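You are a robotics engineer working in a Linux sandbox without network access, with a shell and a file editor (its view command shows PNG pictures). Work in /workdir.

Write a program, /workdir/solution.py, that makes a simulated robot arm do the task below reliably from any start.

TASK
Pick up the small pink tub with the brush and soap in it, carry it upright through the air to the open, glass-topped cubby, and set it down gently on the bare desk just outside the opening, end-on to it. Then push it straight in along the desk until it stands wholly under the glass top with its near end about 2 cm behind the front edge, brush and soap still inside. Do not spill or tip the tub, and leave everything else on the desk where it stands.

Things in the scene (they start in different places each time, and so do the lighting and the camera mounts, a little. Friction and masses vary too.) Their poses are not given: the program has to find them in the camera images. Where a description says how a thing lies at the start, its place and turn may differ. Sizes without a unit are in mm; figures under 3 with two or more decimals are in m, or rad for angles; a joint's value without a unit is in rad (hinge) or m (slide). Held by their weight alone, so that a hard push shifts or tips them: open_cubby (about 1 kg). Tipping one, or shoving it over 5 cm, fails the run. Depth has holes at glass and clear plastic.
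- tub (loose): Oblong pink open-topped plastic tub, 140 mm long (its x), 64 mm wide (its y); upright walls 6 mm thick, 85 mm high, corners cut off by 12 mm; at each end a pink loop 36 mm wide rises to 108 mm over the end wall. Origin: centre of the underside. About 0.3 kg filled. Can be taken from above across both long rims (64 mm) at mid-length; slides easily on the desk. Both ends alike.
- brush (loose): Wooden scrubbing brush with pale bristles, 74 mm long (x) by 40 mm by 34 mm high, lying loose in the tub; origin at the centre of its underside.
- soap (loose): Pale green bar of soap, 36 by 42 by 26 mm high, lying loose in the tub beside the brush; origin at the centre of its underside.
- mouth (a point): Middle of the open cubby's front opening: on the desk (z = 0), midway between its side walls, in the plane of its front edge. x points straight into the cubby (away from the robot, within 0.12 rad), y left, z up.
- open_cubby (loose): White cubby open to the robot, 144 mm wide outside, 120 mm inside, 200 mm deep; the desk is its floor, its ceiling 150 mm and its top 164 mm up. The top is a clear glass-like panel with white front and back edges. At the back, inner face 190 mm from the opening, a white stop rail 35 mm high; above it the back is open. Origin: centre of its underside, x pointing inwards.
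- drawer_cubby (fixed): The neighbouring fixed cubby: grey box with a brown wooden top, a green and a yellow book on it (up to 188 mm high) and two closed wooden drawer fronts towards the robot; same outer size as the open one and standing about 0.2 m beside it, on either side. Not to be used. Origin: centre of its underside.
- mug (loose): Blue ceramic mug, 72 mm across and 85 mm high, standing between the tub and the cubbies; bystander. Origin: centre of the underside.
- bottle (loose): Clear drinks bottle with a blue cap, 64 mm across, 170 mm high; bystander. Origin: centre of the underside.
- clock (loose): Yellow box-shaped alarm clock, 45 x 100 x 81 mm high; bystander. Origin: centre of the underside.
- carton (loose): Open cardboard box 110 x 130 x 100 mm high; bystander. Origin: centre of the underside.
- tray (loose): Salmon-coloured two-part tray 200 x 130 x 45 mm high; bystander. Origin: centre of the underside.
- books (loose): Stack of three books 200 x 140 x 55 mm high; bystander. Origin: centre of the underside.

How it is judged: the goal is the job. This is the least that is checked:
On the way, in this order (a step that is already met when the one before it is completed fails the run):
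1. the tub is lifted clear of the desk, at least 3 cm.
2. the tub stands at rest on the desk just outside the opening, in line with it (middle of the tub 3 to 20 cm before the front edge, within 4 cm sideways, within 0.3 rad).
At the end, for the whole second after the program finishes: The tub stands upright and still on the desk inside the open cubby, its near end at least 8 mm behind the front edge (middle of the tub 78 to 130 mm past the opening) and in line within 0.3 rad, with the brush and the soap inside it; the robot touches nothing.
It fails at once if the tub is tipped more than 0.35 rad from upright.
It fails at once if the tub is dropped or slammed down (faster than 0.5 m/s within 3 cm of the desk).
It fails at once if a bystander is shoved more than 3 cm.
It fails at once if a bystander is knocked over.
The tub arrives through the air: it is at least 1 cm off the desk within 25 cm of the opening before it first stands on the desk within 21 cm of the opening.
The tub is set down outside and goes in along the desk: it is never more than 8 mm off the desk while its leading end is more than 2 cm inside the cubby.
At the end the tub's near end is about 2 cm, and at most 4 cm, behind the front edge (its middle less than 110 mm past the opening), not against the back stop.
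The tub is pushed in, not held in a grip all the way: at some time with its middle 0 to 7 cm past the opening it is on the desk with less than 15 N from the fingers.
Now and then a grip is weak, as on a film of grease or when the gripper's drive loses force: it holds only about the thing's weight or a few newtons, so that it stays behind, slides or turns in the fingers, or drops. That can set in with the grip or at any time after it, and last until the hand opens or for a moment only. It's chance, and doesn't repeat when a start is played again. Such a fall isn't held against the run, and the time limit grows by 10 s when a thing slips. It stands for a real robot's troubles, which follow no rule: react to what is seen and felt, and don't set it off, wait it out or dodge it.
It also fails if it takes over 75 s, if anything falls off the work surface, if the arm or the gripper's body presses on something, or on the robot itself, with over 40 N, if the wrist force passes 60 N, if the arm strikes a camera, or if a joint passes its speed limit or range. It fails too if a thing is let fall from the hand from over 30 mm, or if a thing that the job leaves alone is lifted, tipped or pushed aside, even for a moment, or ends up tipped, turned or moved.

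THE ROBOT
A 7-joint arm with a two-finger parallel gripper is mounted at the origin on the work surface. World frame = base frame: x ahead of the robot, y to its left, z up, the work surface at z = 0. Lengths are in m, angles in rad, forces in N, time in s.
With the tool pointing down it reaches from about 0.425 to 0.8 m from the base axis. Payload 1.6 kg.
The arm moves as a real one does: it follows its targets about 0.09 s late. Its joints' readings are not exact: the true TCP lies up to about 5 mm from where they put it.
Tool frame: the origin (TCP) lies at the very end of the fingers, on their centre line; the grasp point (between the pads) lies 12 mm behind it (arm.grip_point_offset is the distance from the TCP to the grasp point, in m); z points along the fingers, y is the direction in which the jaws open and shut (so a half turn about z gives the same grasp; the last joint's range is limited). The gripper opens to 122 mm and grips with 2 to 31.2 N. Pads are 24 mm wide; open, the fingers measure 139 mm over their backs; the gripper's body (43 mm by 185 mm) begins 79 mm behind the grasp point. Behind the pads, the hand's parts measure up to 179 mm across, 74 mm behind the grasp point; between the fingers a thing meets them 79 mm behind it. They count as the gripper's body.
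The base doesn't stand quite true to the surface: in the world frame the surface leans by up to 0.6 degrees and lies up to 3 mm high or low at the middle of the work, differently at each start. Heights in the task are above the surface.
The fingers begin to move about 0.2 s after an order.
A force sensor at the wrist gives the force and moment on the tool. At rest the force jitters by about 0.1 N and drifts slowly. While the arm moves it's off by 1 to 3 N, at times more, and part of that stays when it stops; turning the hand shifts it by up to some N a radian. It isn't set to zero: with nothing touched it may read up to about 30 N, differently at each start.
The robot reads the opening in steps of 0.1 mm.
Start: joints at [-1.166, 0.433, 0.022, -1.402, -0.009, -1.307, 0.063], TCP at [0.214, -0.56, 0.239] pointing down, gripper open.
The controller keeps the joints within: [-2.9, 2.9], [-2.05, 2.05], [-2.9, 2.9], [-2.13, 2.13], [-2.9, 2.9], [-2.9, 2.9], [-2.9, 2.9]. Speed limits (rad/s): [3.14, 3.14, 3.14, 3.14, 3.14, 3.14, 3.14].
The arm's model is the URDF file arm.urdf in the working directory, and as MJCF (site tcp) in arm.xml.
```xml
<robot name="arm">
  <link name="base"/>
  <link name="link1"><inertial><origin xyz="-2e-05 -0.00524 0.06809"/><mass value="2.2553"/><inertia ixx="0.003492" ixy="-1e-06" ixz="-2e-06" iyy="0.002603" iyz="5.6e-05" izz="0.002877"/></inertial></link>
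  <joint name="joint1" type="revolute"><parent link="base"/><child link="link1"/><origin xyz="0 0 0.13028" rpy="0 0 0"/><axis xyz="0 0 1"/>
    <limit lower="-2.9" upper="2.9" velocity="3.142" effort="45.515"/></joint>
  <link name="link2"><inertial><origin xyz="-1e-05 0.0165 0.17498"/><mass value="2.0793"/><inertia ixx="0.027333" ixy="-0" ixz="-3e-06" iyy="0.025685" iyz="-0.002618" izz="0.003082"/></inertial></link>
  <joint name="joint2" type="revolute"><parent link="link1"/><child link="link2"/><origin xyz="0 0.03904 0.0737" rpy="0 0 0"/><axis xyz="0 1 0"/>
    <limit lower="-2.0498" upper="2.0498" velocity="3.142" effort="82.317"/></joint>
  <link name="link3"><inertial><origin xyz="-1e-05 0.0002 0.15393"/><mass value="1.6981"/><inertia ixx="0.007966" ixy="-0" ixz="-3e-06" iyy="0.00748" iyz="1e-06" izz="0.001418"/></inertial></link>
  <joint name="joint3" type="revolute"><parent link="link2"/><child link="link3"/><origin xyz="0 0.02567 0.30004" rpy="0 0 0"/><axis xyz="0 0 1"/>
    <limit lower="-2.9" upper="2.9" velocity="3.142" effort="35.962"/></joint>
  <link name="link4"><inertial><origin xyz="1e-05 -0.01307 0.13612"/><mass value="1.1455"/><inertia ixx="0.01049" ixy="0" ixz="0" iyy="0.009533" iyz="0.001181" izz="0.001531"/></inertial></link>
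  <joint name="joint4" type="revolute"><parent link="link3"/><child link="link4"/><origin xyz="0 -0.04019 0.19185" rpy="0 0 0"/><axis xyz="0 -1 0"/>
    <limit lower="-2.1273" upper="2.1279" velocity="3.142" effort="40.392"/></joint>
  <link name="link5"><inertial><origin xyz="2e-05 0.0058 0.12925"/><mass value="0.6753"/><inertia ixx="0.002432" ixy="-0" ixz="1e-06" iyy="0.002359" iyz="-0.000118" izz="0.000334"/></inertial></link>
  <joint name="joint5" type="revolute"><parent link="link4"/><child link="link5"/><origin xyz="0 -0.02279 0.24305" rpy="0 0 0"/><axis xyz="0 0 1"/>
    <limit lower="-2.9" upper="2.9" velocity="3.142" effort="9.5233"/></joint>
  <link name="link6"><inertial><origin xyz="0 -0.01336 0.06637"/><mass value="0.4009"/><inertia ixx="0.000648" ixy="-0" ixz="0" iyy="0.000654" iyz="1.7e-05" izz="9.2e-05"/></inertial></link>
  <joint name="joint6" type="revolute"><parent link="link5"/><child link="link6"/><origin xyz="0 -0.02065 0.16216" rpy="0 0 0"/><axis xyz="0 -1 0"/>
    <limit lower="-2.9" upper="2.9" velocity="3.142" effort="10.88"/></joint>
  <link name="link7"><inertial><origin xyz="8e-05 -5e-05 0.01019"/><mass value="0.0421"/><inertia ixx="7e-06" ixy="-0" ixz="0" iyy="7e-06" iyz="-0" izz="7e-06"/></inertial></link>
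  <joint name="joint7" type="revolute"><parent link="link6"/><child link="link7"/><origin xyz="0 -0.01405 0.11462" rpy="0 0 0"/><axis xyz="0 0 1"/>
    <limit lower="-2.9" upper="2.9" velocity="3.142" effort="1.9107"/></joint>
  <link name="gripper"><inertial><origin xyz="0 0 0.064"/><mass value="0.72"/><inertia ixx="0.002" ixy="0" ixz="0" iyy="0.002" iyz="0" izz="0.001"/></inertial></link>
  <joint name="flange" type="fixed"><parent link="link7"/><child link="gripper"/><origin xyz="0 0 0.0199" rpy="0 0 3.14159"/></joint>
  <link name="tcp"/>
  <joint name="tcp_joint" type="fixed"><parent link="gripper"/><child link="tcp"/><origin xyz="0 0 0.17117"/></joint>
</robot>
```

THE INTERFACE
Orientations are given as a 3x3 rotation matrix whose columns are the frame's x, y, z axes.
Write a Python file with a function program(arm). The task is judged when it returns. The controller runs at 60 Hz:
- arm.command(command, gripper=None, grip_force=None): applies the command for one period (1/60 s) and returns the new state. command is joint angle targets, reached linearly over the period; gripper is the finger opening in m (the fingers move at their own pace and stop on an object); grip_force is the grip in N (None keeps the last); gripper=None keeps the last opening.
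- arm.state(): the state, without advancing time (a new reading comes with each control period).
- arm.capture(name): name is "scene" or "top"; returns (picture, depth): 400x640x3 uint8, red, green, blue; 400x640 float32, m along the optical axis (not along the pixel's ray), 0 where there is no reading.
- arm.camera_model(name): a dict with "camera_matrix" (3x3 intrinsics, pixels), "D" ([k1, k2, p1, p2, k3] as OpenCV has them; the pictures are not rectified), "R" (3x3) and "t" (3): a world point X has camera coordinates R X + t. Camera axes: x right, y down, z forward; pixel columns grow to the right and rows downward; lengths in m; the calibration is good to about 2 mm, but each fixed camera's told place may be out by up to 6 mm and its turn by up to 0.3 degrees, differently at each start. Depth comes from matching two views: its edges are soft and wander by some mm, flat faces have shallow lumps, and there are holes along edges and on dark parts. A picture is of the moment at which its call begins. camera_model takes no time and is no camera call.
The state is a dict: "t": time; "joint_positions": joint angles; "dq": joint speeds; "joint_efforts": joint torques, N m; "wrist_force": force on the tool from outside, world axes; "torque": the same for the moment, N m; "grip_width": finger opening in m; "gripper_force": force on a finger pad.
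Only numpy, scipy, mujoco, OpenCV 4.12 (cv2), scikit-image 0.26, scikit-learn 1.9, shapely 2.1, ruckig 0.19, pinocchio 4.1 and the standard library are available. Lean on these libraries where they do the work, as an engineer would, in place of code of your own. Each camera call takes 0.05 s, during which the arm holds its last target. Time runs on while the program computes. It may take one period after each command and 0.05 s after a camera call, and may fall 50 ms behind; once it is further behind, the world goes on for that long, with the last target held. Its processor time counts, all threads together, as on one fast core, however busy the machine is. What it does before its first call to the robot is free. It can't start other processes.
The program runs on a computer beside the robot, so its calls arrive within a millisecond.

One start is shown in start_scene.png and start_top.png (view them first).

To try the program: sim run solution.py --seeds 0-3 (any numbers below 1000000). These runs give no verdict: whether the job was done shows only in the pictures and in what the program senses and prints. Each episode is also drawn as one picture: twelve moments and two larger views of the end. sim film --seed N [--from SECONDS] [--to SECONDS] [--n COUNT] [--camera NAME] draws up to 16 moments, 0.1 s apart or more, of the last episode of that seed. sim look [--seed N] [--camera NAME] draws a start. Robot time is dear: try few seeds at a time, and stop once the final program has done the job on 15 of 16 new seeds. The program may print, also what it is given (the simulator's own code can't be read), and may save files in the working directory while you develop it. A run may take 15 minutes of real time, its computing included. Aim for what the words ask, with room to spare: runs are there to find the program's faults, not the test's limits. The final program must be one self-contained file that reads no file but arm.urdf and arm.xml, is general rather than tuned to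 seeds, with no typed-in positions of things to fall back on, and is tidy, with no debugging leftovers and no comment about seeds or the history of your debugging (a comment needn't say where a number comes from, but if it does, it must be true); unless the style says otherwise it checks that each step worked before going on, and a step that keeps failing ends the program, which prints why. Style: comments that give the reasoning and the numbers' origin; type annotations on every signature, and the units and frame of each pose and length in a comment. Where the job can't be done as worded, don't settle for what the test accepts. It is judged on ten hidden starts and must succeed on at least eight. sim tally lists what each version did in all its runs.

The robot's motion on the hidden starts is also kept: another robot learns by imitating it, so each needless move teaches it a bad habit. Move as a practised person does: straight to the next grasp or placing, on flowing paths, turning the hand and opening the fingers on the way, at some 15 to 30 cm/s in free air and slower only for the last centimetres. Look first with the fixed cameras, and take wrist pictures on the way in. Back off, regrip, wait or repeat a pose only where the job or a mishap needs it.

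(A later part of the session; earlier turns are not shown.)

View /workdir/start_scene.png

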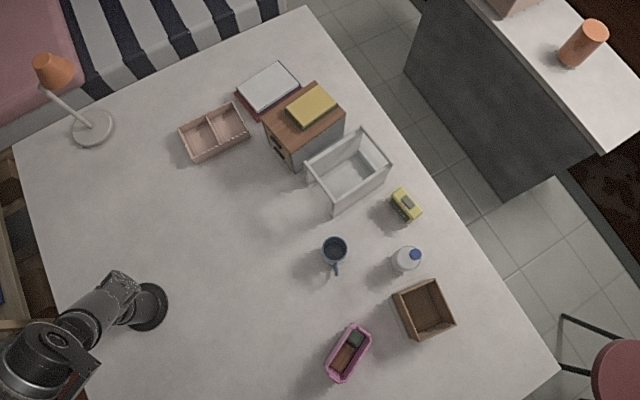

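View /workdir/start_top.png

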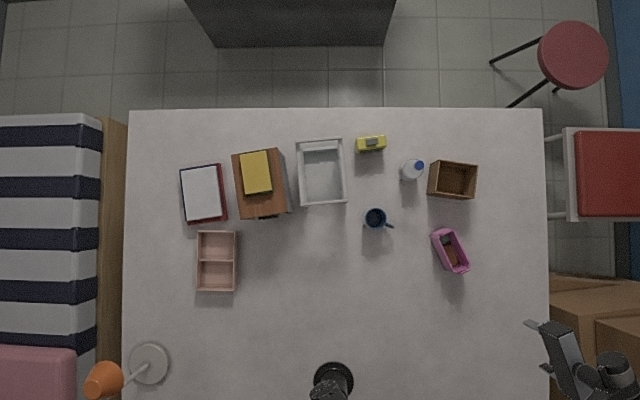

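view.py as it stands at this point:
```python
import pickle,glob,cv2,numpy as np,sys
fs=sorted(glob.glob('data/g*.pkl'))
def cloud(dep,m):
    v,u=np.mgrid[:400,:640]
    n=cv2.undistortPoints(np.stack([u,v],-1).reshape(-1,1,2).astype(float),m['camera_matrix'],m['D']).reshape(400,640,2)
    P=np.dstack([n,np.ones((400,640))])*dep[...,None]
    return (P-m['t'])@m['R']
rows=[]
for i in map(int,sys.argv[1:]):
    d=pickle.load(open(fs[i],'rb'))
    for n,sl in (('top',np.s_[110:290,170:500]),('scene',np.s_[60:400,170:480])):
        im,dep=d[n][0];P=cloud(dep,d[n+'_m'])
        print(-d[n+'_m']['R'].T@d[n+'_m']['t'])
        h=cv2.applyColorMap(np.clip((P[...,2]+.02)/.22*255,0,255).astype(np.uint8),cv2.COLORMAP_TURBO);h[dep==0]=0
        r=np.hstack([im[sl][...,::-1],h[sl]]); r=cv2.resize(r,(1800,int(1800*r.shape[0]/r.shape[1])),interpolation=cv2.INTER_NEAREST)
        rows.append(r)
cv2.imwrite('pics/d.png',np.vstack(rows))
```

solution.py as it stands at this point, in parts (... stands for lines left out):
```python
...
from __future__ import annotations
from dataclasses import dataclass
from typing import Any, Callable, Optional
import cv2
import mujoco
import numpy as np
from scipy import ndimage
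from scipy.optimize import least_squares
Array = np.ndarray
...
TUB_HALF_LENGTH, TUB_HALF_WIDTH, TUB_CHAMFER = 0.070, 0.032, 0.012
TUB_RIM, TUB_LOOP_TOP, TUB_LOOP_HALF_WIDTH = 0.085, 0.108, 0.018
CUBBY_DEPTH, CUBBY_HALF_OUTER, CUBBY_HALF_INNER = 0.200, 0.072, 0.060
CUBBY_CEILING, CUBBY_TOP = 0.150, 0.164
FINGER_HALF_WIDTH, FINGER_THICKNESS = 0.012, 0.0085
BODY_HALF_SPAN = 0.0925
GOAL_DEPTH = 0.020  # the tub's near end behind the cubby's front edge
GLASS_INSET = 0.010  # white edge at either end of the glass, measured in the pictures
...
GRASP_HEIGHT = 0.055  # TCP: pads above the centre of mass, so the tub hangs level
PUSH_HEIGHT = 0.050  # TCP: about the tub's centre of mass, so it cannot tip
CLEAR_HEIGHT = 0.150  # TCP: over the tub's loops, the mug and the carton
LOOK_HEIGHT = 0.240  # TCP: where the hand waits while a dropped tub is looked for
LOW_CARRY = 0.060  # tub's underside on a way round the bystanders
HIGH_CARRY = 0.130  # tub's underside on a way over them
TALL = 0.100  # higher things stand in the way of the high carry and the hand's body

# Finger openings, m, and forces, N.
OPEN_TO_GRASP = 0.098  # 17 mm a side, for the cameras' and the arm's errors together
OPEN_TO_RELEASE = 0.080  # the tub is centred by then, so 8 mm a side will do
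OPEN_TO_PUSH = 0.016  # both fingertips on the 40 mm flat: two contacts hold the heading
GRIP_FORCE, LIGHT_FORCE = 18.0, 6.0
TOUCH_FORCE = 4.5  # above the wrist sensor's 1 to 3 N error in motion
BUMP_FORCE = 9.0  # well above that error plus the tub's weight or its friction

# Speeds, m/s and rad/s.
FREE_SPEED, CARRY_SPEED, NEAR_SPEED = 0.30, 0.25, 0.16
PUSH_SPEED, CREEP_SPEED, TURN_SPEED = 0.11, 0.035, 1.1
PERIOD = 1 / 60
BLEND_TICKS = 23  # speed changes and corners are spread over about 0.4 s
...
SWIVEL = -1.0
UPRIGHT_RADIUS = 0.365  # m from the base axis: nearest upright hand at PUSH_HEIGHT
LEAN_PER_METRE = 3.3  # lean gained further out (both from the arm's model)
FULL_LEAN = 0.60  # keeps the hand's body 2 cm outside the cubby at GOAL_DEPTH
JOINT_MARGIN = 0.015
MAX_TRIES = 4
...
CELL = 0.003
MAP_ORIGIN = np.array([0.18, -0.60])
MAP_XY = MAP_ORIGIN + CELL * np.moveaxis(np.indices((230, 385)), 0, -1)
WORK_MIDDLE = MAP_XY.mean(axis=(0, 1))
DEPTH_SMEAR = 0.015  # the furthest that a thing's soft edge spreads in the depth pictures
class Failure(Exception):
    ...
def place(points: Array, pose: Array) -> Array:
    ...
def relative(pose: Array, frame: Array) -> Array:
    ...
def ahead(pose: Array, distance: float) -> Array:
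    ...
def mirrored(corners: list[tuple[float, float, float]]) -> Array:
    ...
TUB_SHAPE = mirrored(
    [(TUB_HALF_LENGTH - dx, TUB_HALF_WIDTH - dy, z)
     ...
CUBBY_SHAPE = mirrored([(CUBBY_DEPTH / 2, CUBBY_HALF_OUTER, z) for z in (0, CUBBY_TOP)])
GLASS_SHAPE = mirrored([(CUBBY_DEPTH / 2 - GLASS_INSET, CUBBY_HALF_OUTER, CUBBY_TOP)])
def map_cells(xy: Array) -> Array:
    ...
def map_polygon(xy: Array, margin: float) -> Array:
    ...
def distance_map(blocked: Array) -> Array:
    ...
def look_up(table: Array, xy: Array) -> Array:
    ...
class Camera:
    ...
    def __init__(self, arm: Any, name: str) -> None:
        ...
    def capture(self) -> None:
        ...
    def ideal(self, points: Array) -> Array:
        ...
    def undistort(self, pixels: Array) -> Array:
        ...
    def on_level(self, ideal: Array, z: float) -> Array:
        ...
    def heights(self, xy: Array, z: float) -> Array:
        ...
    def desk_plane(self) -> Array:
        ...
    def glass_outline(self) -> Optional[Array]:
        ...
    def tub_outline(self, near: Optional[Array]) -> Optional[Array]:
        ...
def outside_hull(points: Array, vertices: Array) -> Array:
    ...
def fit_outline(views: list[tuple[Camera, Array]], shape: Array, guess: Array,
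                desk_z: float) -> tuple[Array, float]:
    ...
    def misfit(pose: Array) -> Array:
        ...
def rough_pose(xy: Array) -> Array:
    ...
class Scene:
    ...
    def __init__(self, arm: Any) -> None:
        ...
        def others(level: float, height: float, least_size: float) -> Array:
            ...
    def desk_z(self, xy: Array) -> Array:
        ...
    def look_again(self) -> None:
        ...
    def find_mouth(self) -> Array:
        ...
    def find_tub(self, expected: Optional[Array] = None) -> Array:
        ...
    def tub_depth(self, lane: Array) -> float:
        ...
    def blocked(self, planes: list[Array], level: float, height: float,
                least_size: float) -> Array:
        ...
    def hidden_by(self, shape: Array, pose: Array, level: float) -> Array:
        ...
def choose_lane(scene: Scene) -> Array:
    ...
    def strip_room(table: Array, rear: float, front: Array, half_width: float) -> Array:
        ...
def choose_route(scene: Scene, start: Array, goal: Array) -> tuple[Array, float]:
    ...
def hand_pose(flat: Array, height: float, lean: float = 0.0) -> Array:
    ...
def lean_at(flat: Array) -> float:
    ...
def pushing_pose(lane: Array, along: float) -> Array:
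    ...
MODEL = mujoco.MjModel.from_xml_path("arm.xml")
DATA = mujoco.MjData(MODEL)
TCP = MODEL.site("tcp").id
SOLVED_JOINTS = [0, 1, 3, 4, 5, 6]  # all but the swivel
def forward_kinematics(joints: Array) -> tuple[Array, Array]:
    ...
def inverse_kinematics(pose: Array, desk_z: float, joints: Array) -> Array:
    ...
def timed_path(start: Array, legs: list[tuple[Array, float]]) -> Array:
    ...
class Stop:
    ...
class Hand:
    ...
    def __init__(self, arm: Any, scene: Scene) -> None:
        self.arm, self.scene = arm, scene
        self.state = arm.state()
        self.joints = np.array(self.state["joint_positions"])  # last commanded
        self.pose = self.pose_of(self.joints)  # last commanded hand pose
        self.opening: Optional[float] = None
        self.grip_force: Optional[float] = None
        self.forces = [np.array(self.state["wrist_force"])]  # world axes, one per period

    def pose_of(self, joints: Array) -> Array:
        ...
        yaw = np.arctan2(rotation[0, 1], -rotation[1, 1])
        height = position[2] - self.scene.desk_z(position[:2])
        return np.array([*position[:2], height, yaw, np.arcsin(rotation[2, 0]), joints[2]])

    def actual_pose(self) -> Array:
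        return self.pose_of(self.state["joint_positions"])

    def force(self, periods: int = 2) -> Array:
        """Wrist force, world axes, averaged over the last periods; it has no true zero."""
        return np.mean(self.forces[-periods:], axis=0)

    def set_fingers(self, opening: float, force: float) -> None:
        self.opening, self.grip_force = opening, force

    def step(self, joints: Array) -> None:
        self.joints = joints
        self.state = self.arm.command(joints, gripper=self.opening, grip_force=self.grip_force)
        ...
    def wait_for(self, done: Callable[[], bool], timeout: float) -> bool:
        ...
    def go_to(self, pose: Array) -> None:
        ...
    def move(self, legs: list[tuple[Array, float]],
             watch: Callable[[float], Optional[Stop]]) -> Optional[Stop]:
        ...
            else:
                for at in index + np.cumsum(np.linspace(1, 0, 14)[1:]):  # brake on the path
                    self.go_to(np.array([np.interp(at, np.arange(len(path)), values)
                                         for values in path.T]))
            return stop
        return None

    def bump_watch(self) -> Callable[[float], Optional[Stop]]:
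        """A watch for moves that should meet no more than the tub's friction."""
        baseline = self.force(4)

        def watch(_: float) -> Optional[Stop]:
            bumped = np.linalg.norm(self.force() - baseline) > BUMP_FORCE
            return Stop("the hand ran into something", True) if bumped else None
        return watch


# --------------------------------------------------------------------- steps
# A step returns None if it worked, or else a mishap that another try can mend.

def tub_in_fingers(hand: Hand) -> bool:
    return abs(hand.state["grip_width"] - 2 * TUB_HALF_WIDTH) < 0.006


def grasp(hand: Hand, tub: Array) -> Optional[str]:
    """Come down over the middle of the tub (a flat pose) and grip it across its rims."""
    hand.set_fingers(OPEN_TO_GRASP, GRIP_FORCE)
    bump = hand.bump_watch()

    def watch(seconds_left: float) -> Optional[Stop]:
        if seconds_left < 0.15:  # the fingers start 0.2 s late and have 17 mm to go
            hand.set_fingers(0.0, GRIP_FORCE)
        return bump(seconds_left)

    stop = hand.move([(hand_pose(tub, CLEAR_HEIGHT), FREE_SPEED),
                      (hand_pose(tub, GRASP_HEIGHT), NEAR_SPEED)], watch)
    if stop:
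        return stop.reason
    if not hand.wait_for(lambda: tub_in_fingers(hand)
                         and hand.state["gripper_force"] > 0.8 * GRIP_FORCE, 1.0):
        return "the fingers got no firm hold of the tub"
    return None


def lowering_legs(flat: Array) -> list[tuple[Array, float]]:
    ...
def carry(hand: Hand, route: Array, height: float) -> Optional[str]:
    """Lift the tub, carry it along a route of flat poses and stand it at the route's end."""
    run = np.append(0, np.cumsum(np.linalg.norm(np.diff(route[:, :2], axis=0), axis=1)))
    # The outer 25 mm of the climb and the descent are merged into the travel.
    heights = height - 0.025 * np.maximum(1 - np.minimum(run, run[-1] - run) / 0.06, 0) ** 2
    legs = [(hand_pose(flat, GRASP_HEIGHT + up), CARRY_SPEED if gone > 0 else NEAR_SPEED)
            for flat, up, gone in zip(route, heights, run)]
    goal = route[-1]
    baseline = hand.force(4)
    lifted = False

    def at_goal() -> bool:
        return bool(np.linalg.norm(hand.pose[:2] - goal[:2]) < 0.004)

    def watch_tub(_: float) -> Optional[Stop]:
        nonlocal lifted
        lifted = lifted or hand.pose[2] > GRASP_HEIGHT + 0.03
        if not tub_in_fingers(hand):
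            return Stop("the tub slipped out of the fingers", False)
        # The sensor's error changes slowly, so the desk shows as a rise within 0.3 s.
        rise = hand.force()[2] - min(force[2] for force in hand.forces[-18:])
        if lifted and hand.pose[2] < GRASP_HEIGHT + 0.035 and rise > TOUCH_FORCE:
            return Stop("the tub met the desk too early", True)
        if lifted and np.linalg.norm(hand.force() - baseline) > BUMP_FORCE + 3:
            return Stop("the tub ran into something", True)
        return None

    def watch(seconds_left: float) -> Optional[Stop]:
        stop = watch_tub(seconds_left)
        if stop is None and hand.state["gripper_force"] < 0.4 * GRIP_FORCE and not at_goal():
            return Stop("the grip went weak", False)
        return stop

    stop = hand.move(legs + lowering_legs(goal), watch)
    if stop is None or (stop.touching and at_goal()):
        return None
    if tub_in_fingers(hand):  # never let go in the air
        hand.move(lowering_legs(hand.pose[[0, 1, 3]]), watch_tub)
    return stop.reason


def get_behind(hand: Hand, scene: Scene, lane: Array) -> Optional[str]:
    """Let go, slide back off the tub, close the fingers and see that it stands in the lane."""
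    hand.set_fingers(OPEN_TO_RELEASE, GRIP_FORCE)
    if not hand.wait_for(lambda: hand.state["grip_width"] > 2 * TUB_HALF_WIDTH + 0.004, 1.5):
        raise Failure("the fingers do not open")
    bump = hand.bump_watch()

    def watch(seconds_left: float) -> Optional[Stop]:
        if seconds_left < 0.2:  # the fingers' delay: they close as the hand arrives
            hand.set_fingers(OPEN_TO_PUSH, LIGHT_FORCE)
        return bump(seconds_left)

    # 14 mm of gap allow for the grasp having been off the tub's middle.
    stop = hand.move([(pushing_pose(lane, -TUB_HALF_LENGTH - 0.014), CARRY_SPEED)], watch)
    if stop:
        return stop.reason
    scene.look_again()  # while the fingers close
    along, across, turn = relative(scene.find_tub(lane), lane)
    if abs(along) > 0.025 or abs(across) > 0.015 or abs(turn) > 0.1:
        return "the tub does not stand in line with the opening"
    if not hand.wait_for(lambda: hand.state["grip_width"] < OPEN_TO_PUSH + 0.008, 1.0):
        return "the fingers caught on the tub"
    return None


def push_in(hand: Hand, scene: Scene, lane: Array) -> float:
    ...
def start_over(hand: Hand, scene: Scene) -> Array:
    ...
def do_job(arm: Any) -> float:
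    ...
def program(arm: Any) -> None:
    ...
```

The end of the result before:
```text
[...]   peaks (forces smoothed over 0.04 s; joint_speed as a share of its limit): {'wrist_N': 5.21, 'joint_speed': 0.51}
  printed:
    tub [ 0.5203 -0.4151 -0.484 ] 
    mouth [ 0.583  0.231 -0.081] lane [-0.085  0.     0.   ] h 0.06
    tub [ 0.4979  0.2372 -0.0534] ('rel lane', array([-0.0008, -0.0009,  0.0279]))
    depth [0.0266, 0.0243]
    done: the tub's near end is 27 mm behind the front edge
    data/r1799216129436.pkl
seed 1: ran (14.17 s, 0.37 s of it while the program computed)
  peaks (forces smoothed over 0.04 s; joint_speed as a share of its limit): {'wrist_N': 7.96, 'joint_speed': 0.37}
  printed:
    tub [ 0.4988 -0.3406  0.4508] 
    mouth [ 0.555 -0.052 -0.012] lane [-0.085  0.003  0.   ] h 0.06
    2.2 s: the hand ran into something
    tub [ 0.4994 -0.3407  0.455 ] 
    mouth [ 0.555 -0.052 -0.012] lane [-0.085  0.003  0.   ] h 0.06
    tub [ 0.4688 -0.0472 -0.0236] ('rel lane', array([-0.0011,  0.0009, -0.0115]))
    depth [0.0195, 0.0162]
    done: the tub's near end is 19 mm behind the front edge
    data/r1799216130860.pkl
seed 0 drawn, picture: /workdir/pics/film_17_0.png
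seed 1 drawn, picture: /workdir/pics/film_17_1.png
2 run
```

```bash
cd /workdir; cat > plot.py <<'E'
import pickle,sys,numpy as np,cv2,solution as S
def panel(t,Y,title,h=170,W=1500):
    I=np.full((h,W,3),255,np.uint8);Y=np.array(Y).reshape(len(t),-1);lo,hi=Y.min(),Y.max()+1e-9
    X=lambda v:(40+v/t[-1]*(W-50))
    for s in range(int(t[-1])+1): cv2.line(I,(int(X(s)),0),(int(X(s)),h),(220,220,220));cv2.putText(I,str(s),(int(X(s)),h-3),0,.4,(0,0,0))
    for k in range(Y.shape[1]): cv2.polylines(I,[np.c_[X(t),h-8-(Y[:,k]-lo)/(hi-lo)*(h-25)].astype(np.int32)],False,[(0,0,255),(0,160,0),(255,0,0),(0,0,0)][k%4])
    cv2.putText(I,'%s  [%.3f, %.3f]'%(title,lo,hi),(45,13),0,.5,(0,0,0));return I
out=[]
for fn in sys.argv[1:]:
    L,C,M=pickle.load(open(fn,'rb'));t=np.array([l[2]['t'] for l in L]);g=lambda k:np.array([l[2][k] for l in L])
    P=np.array([S.forward_kinematics(q)[0] for q in g('joint_positions')]);Pc=np.array([S.forward_kinematics(l[0])[0] for l in L])
    F=g('wrist_force');F=F-F[0]
    out+=[panel(t,np.c_[P[:,2],Pc[:,2],g('grip_width')],'z,zcmd,width'),panel(t,np.linalg.norm(np.gradient(P,t,axis=0),axis=1),'speed',100),panel(t,F,'F',220),panel(t,g('gripper_force'),'grip',80),panel(t,g('torque')-g('torque')[0],'T',120)]
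cv2.imwrite('pics/p.png',np.vstack(out))
E
python plot.py data/r1799216129436.pkl data/r1799216130860.pkl
```

View /workdir/pics/p.png

View /workdir/pics/film_17_1.png

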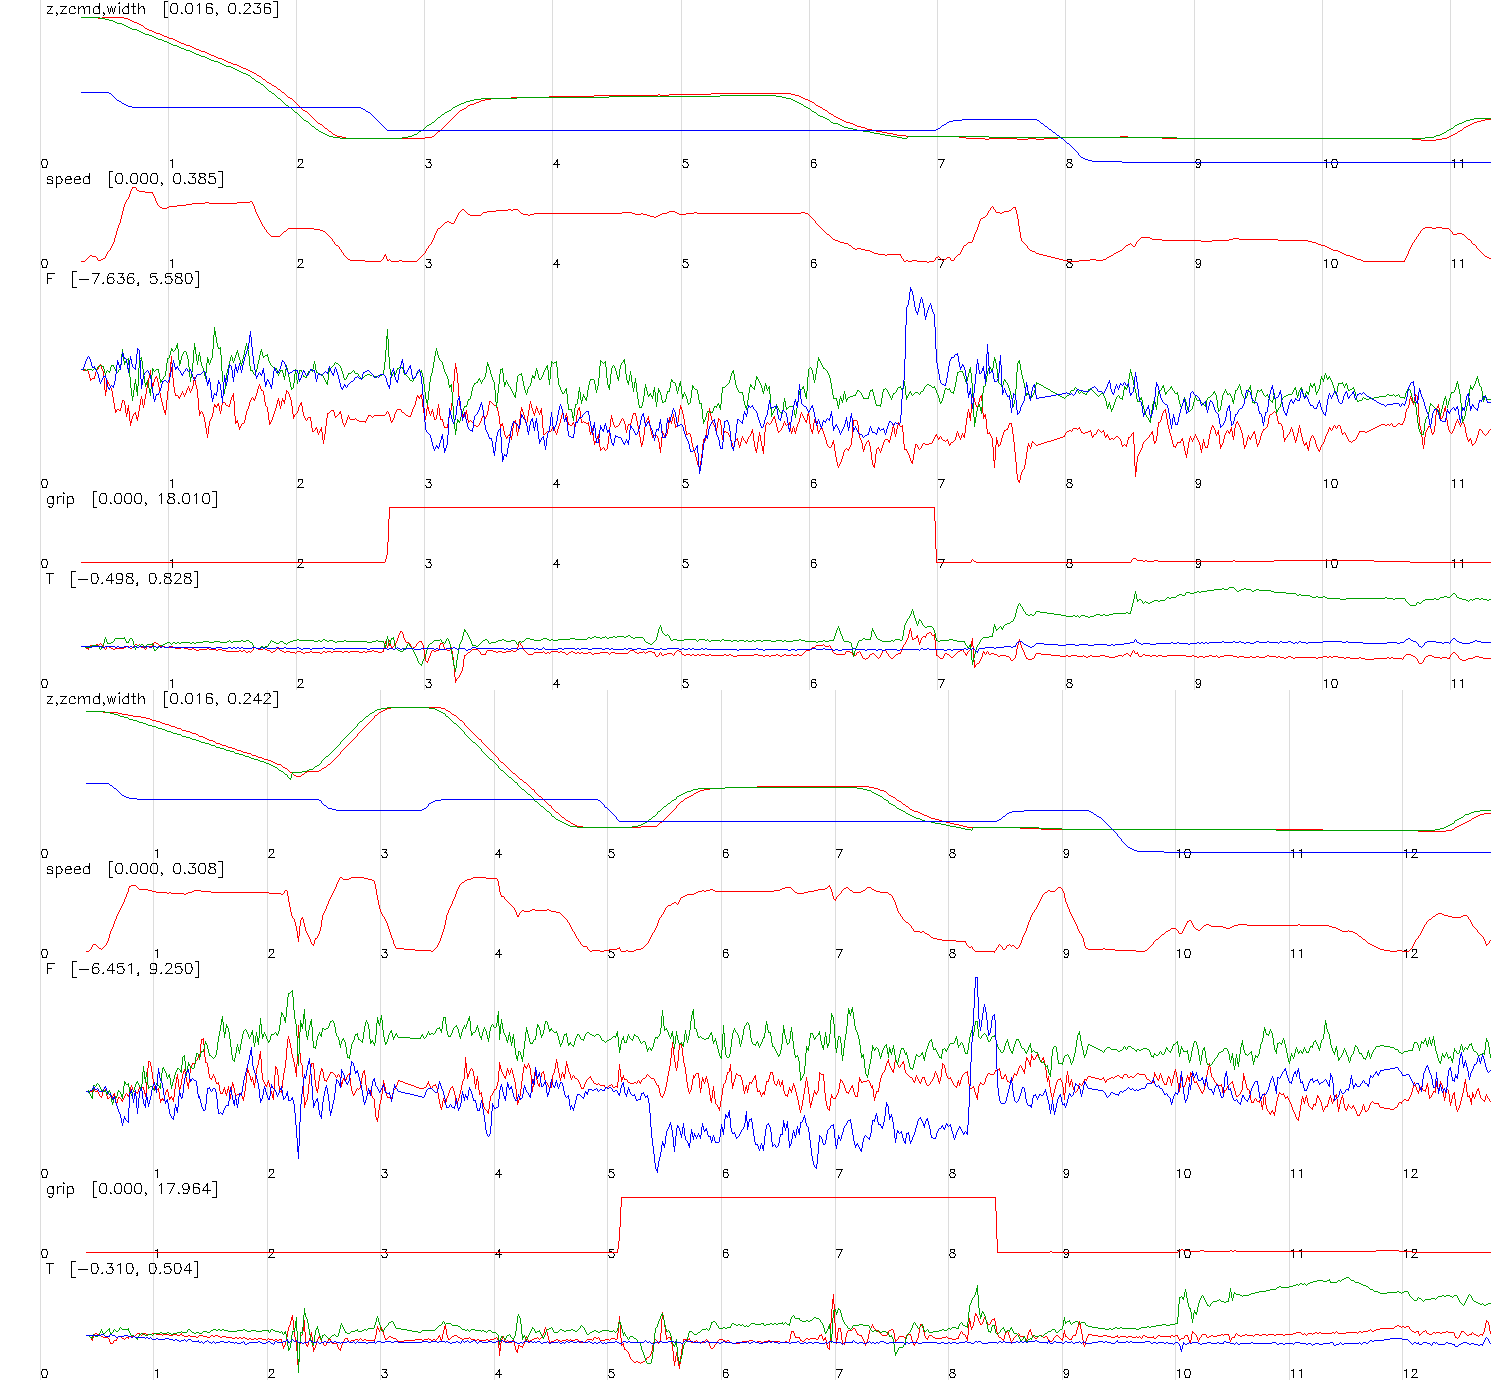

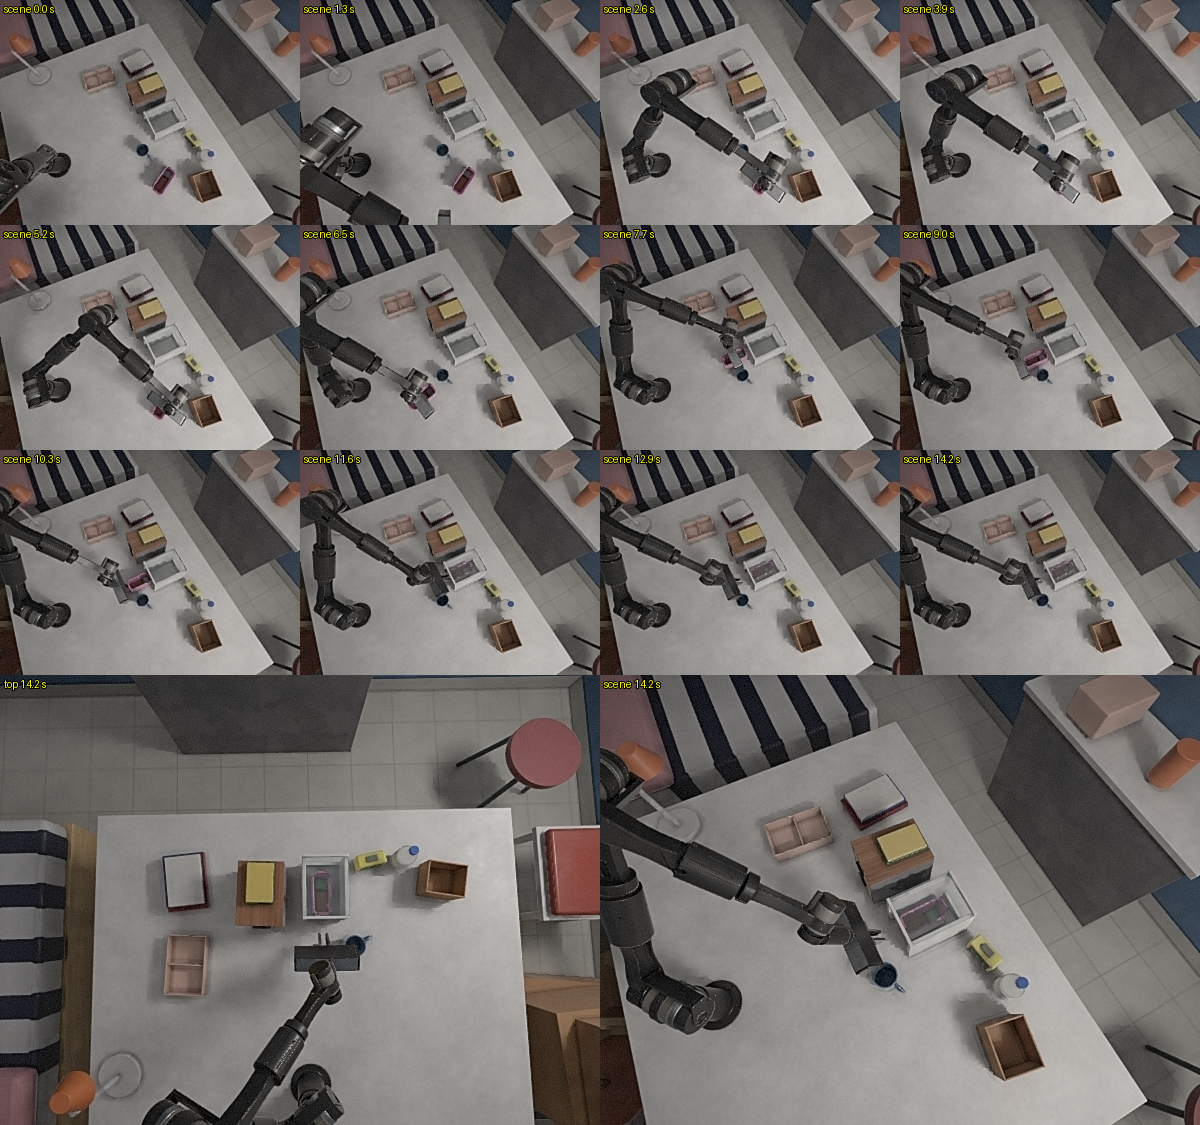

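```bash
cd /workdir; python - <<'E'
s=open('solution.py').read()
def rep(a,b):
    global s
    assert s.count(a)==1,(a,s.count(a));s=s.replace(a,b)
a=s.index("    def force(self, periods");b=s.index("    def set_fingers")
s=s[:a]+'''    def force_change(self) -> Array:
        """Wrist force now less that of 0.15 to 0.45 s ago, world axes.

        The sensor has no true zero and creeps by several N as the hand turns, whereas
        touching anything on this desk shows within a few periods.
        """
        return np.mean(self.forces[-2:], axis=0) - np.mean(self.forces[-27:-9], axis=0)

    def watch_bumps(self, seconds_left: float) -> Optional[Stop]:
        """A watch for moves that should meet no more than the tub's friction."""
        if np.linalg.norm(self.force_change()) > BUMP_FORCE:
            return Stop("the hand ran into something", True)
        return None

'''+s[b:]
a=s.index("\n    def bump_watch");b=s.index("\n\n# --------------------------------------------------------------------- steps")
s=s[:a]+s[b:]
rep('self.forces = [np.array(self.state["wrist_force"])]  #','self.forces = 27 * [np.array(self.state["wrist_force"])]  #')
s=s.replace("    bump = hand.bump_watch()\n","").replace("return bump(seconds_left)","return hand.watch_bumps(seconds_left)").replace("hand.bump_watch()","hand.watch_bumps")
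rep('''        if seconds_left < 0.2:  # the fingers' delay: they close as the hand arrives
            hand.set_fingers(OPEN_TO_PUSH, LIGHT_FORCE)
        return hand.watch_bumps(seconds_left)
''','''        if seconds_left > 0.3:  # the desk's push on the hand has only just ceased
            return None
        hand.set_fingers(OPEN_TO_PUSH, LIGHT_FORCE)  # 0.2 s late, they start behind the tub
        return hand.watch_bumps(seconds_left)
''')
rep('''    if not hand.wait_for(lambda: hand.state["grip_width"] < OPEN_TO_PUSH + 0.008, 1.0):''','''    # From the width of the tub's flat end, they finish closing while the push gets going.
    flat = 2 * (TUB_HALF_WIDTH - TUB_CHAMFER)
    if not hand.wait_for(lambda: hand.state["grip_width"] < flat, 1.0):''')
a=s.index("    goal = route[-1]\n");b=s.index("def get_behind")
s=s[:a]+'''    goal = route[-1]
    lifted = False

    def at_goal() -> bool:
        return bool(np.linalg.norm(hand.pose[:2] - goal[:2]) < 0.004)

    def watch_tub(seconds_left: float) -> Optional[Stop]:
        nonlocal lifted
        lifted = lifted or hand.pose[2] > GRASP_HEIGHT + 0.045
        if not tub_in_fingers(hand):
            return Stop("the tub slipped out of the fingers", False)
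        if not lifted:  # taking up the weight is no bump
            return None
        # A tub that has slid down the pads meets the desk up to 30 mm early.
        if hand.pose[2] < GRASP_HEIGHT + 0.03 and hand.force_change()[2] > TOUCH_FORCE:
            return Stop("the tub met the desk too early", True)
        return hand.watch_bumps(seconds_left)

    def watch(seconds_left: float) -> Optional[Stop]:
        stop = watch_tub(seconds_left)
        if stop is None and hand.state["gripper_force"] < 0.4 * GRIP_FORCE and not at_goal():
            return Stop("the grip went weak", False)
        return stop

    stop = hand.move(legs + lowering_legs(goal), watch)
    # The creep ends below the desk, so even unfelt, as in a weak grip, the tub is down.
    if stop is None or (stop.touching and at_goal() and hand.pose[2] < GRASP_HEIGHT + 0.03):
        return None
    if tub_in_fingers(hand) and not stop.touching:  # put it down before letting go
        lifted = True
        hand.move(lowering_legs(hand.pose[[0, 1, 3]]), watch_tub)
    return stop.reason


'''+s[b:]
rep("TOUCH_FORCE = 4.5  #","TOUCH_FORCE = 4.0  #")
rep("BUMP_FORCE = 9.0  # well above that error plus the tub's weight or its friction","BUMP_FORCE = 9.0  # well above that error plus the tub's friction")
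open('solution.py','w').write(s)
E
cat > chk.py <<'E'
import pickle,sys,glob,numpy as np,cv2,solution as S,mujoco
np.set_printoptions(precision=4,suppress=True,linewidth=200)
class A:
    def __init__(s,C,M): s.C=list(C);s.M=M
    def camera_model(s,n): return s.M[n]
    def capture(s,n): return s.C.pop(0)[2]
out=[]
for fn in sys.argv[1:]:
    L,C,M=pickle.load(open(fn,'rb'));a=A(C[:2]+C[-2:],M);sc=S.Scene(a);sc.look_again();row=[]
    # orthographic views at rim height, in the mouth frame, with the nominal tub drawn in
    for c in sc.cameras:
        g=np.dstack(np.meshgrid(np.arange(.22,-.04,-.001),np.arange(.09,-.09,-.001),indexing='ij'));xy=S.place(g,sc.mouth)
        n=c.ideal(np.dstack([xy,np.full(xy.shape[:2],.085+sc.desk_z(sc.mouth[:2]))]))/c.matrix[0,0];p=(n*(1+c.distortion[0]*(n**2).sum(-1,keepdims=True))*c.matrix[0,0]+c.matrix[:2,2]).astype(np.float32)
        I=cv2.remap(c.picture,p[...,0],p[...,1],cv2.INTER_CUBIC);I=np.clip(I*1.3,0,255).astype(np.uint8)
        for x in(60,200): cv2.line(I,(0,x),(45,x),(255,255,0));cv2.line(I,(135,x),(180,x),(255,255,0))
        for y in(58,122): cv2.line(I,(y,0),(y,30),(255,255,0));cv2.line(I,(y,230),(y,260),(255,255,0))
        row.append(I)
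    out.append(np.hstack(row))
    E=[]
    for l in L[::5]: S.forward_kinematics(l[0]);E.append(S.DATA.xpos[4].copy())
    E=np.array(E);J=np.array([l[0] for l in L]);print(fn,'elbow',E[np.argmax(E[:,1])],'q4min',J[:,3].min().round(3),'|q6|min',abs(J[:,5]).min().round(2),'T',round(L[-1][2]['t'],1))
out+=[0*out[0]]*(-len(out)%4)
cv2.imwrite('pics/d.png',cv2.resize(np.vstack([np.hstack(out[i:i+4]) for i in range(0,len(out),4)]),None,fx=1.3,fy=1.3)[...,::-1])
E
python - <<'E'
exec(open('/workdir/view.py').read().split('rows=[]')[0])
for f in fs:
    d=pickle.load(open(f,'rb'));dep=d['scene'][0][1];P=cloud(dep,d['scene_m'])[dep>0];k=(P[:,2]>.15)&(P[:,1]>.25)&(P[:,0]<.35)&(P[:,0]>-.2)&(P[:,1]<.8)
    print(np.percentile(P[k],[1,99],axis=0).round(2).tolist() if k.any() else None)
E
cat solution.py wrap_tail.py > dbg.py; sim run dbg.py --seeds 2-9 | tee log.txt; python chk.py $(grep -o 'data/r.*pkl' log.txt)
```

View /workdir/pics/d.png

```text
[[0.04, 0.55, 0.17], [0.17, 0.67, 0.36]]
[[0.03, 0.56, 0.18], [0.17, 0.68, 0.37]]
[[0.03, 0.57, 0.16], [0.16, 0.68, 0.35]]
[[0.03, 0.56, 0.16], [0.16, 0.71, 0.37]]
[[0.04, 0.57, 0.16], [0.16, 0.68, 0.34]]
[[0.04, 0.55, 0.17], [0.17, 0.67, 0.36]]
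[[0.03, 0.56, 0.18], [0.16, 0.68, 0.36]]
[[0.04, 0.56, 0.17], [0.17, 0.68, 0.36]]
[[0.05, 0.56, 0.2], [0.17, 0.67, 0.34]]
[[0.03, 0.56, 0.17], [0.17, 0.68, 0.36]]
[[0.03, 0.56, 0.17], [0.16, 0.68, 0.34]]
[[0.04, 0.57, 0.19], [0.16, 0.68, 0.34]]
[[0.04, 0.56, 0.17], [0.18, 0.68, 0.37]]
[[0.04, 0.56, 0.18], [0.17, 0.67, 0.36]]
seed 2: ran (11.96 s, 0.23 s of it while the program computed)
  peaks (forces smoothed over 0.04 s; joint_speed as a share of its limit): {'wrist_N': 5.68, 'joint_speed': 0.43}
  printed:
    tub [ 0.4959 -0.313  -0.3874] 
    mouth [0.572 0.217 0.029] lane [-0.085 -0.     0.   ] h 0.06
    tub [0.4883 0.2134 0.0587] ('rel lane', array([ 0.0015, -0.0016,  0.03  ]))
    depth [0.0254, 0.0218]
    done: the tub's near end is 25 mm behind the front edge
    data/r1799216238711.pkl
seed 3: ran (10.84 s, 0.11 s of it while the program computed)
  peaks (forces smoothed over 0.04 s; joint_speed as a share of its limit): {'wrist_N': 4.92, 'joint_speed': 0.41}
  printed:
    tub [ 0.3945 -0.3389  0.0865] 
    mouth [ 0.575 -0.002  0.113] lane [-0.085 -0.     0.   ] h 0.06
    tub [ 0.4903 -0.0161  0.1042] ('rel lane', array([-0.0008, -0.0041, -0.0092]))
    depth [0.0235, 0.0218]
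    done: the tub's near end is 24 mm behind the front edge
    data/r1799216235100.pkl
seed 4: ran (10.78 s, 0.2 s of it while the program computed)
  peaks (forces smoothed over 0.04 s; joint_speed as a share of its limit): {'wrist_N': 5.73, 'joint_speed': 0.43}
  printed:
    tub [ 0.4368 -0.2893 -0.4087] 
    mouth [ 0.538 -0.004 -0.032] lane [-0.085  0.     0.   ] h 0.06
    tub [ 0.4554  0.0008 -0.0183] ('rel lane', array([0.0024, 0.0019, 0.0138]))
    depth [0.0203, 0.0173]
    done: the tub's near end is 20 mm behind the front edge
    data/r1799216235292.pkl
seed 5: ran (12.96 s, 0.17 s of it while the program computed)
  peaks (forces smoothed over 0.04 s; joint_speed as a share of its limit): {'wrist_N': 6.88, 'joint_speed': 0.36}
  printed:
    tub [ 0.5281 -0.3343 -0.2231] 
    mouth [0.565 0.247 0.077] lane [-0.13  -0.017  0.06 ] h 0.06
    tub [0.4367 0.218  0.1833] ('rel lane', array([-0.001 , -0.0026,  0.046 ]))
    depth [0.0142, 0.0143]
    done: the tub's near end is 14 mm behind the front edge
    data/r1799216239011.pkl
seed 6: ran (12.25 s, 0.08 s of it while the program computed)
  peaks (forces smoothed over 0.04 s; joint_speed as a share of its limit): {'wrist_N': 5.89, 'joint_speed': 0.38}
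  printed:
    tub [ 0.5059 -0.2952 -0.1145] 
    mouth [0.545 0.225 0.072] lane [-0.085  0.     0.   ] h 0.06
    tub [0.4589 0.2181 0.0675] ('rel lane', array([-0.0016, -0.0006, -0.0041]))
    depth [0.0286, 0.0219]
    done: the tub's near end is 29 mm behind the front edge
    data/r1799216256943.pkl
seed 7: ran (11.06 s, 0.06 s of it while the program computed)
  peaks (forces smoothed over 0.04 s; joint_speed as a share of its limit): {'wrist_N': 4.87, 'joint_speed': 0.39}
  printed:
    tub [ 0.4573 -0.3298 -0.2739] 
    mouth [ 0.617 -0.024  0.017] lane [-0.085 -0.     0.   ] h 0.06
    tub [ 0.533  -0.0252  0.0365] ('rel lane', array([ 0.001 , -0.0001,  0.0195]))
    depth [0.0289, 0.0183]
    done: the tub's near end is 29 mm behind the front edge
    data/r1799216256931.pkl
seed 8: ran (11.52 s, 0.22 s of it while the program computed)
  peaks (forces smoothed over 0.04 s; joint_speed as a share of its limit): {'wrist_N': 4.9, 'joint_speed': 0.37}
  printed:
    tub [ 0.4628 -0.2809  0.2871] 
    mouth [ 0.575 -0.06  -0.018] lane [-0.129  0.03  -0.09 ] h 0.06
    tub [ 0.4478 -0.0343 -0.1071] ('rel lane', array([ 0.0023, -0.006 ,  0.0013]))
    depth [0.0256, 0.0262]
    done: the tub's near end is 26 mm behind the front edge
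    data/r1799216261274.pkl
seed 9: ran (11.68 s, 0.18 s of it while the program computed)
  peaks (forces smoothed over 0.04 s; joint_speed as a share of its limit): {'wrist_N': 7.98, 'joint_speed': 0.45}
  printed:
    tub [ 0.4541 -0.3239  0.2768] 
    mouth [0.536 0.146 0.065] lane [-0.085 -0.     0.   ] h 0.06
    tub [0.4529 0.1441 0.0803] ('rel lane', array([0.0019, 0.0035, 0.0157]))
    depth [0.0262, 0.0207]
    done: the tub's near end is 26 mm behind the front edge
    data/r1799216260673.pkl
seed 2 drawn, picture: /workdir/pics/film_25_2.png
seed 3 drawn, picture: /workdir/pics/film_25_3.png
seed 4 drawn, picture: /workdir/pics/film_25_4.png
seed 5 drawn, picture: /workdir/pics/film_25_5.png
seed 6 drawn, picture: /workdir/pics/film_25_6.png
seed 7 drawn, picture: /workdir/pics/film_25_7.png
seed 8 drawn, picture: /workdir/pics/film_25_8.png
seed 9 drawn, picture: /workdir/pics/film_25_9.png
8 run
data/r1799216238711.pkl elbow [0.1045 0.349  0.539 ] q4min -2.07 |q6|min 0.32 T 10.6
data/r1799216235100.pkl elbow [0.2435 0.245  0.5584] q4min -2.089 |q6|min 0.61 T 9.4
data/r1799216235292.pkl elbow [0.2111 0.2452 0.5785] q4min -2.098 |q6|min 0.54 T 9.4
data/r1799216239011.pkl elbow [0.1008 0.3477 0.5415] q4min -2.11 |q6|min 0.35 T 11.6
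data/r1799216256943.pkl elbow [0.086  0.3443 0.549 ] q4min -2.103 |q6|min 0.31 T 10.8
data/r1799216256931.pkl elbow [0.2758 0.2399 0.5377] q4min -2.084 |q6|min 0.59 T 9.6
data/r1799216261274.pkl elbow [0.2434 0.2357 0.5647] q4min -2.102 |q6|min 0.49 T 10.1
data/r1799216260673.pkl elbow [0.1221 0.3086 0.5711] q4min -2.091 |q6|min 0.42 T 10.3
```

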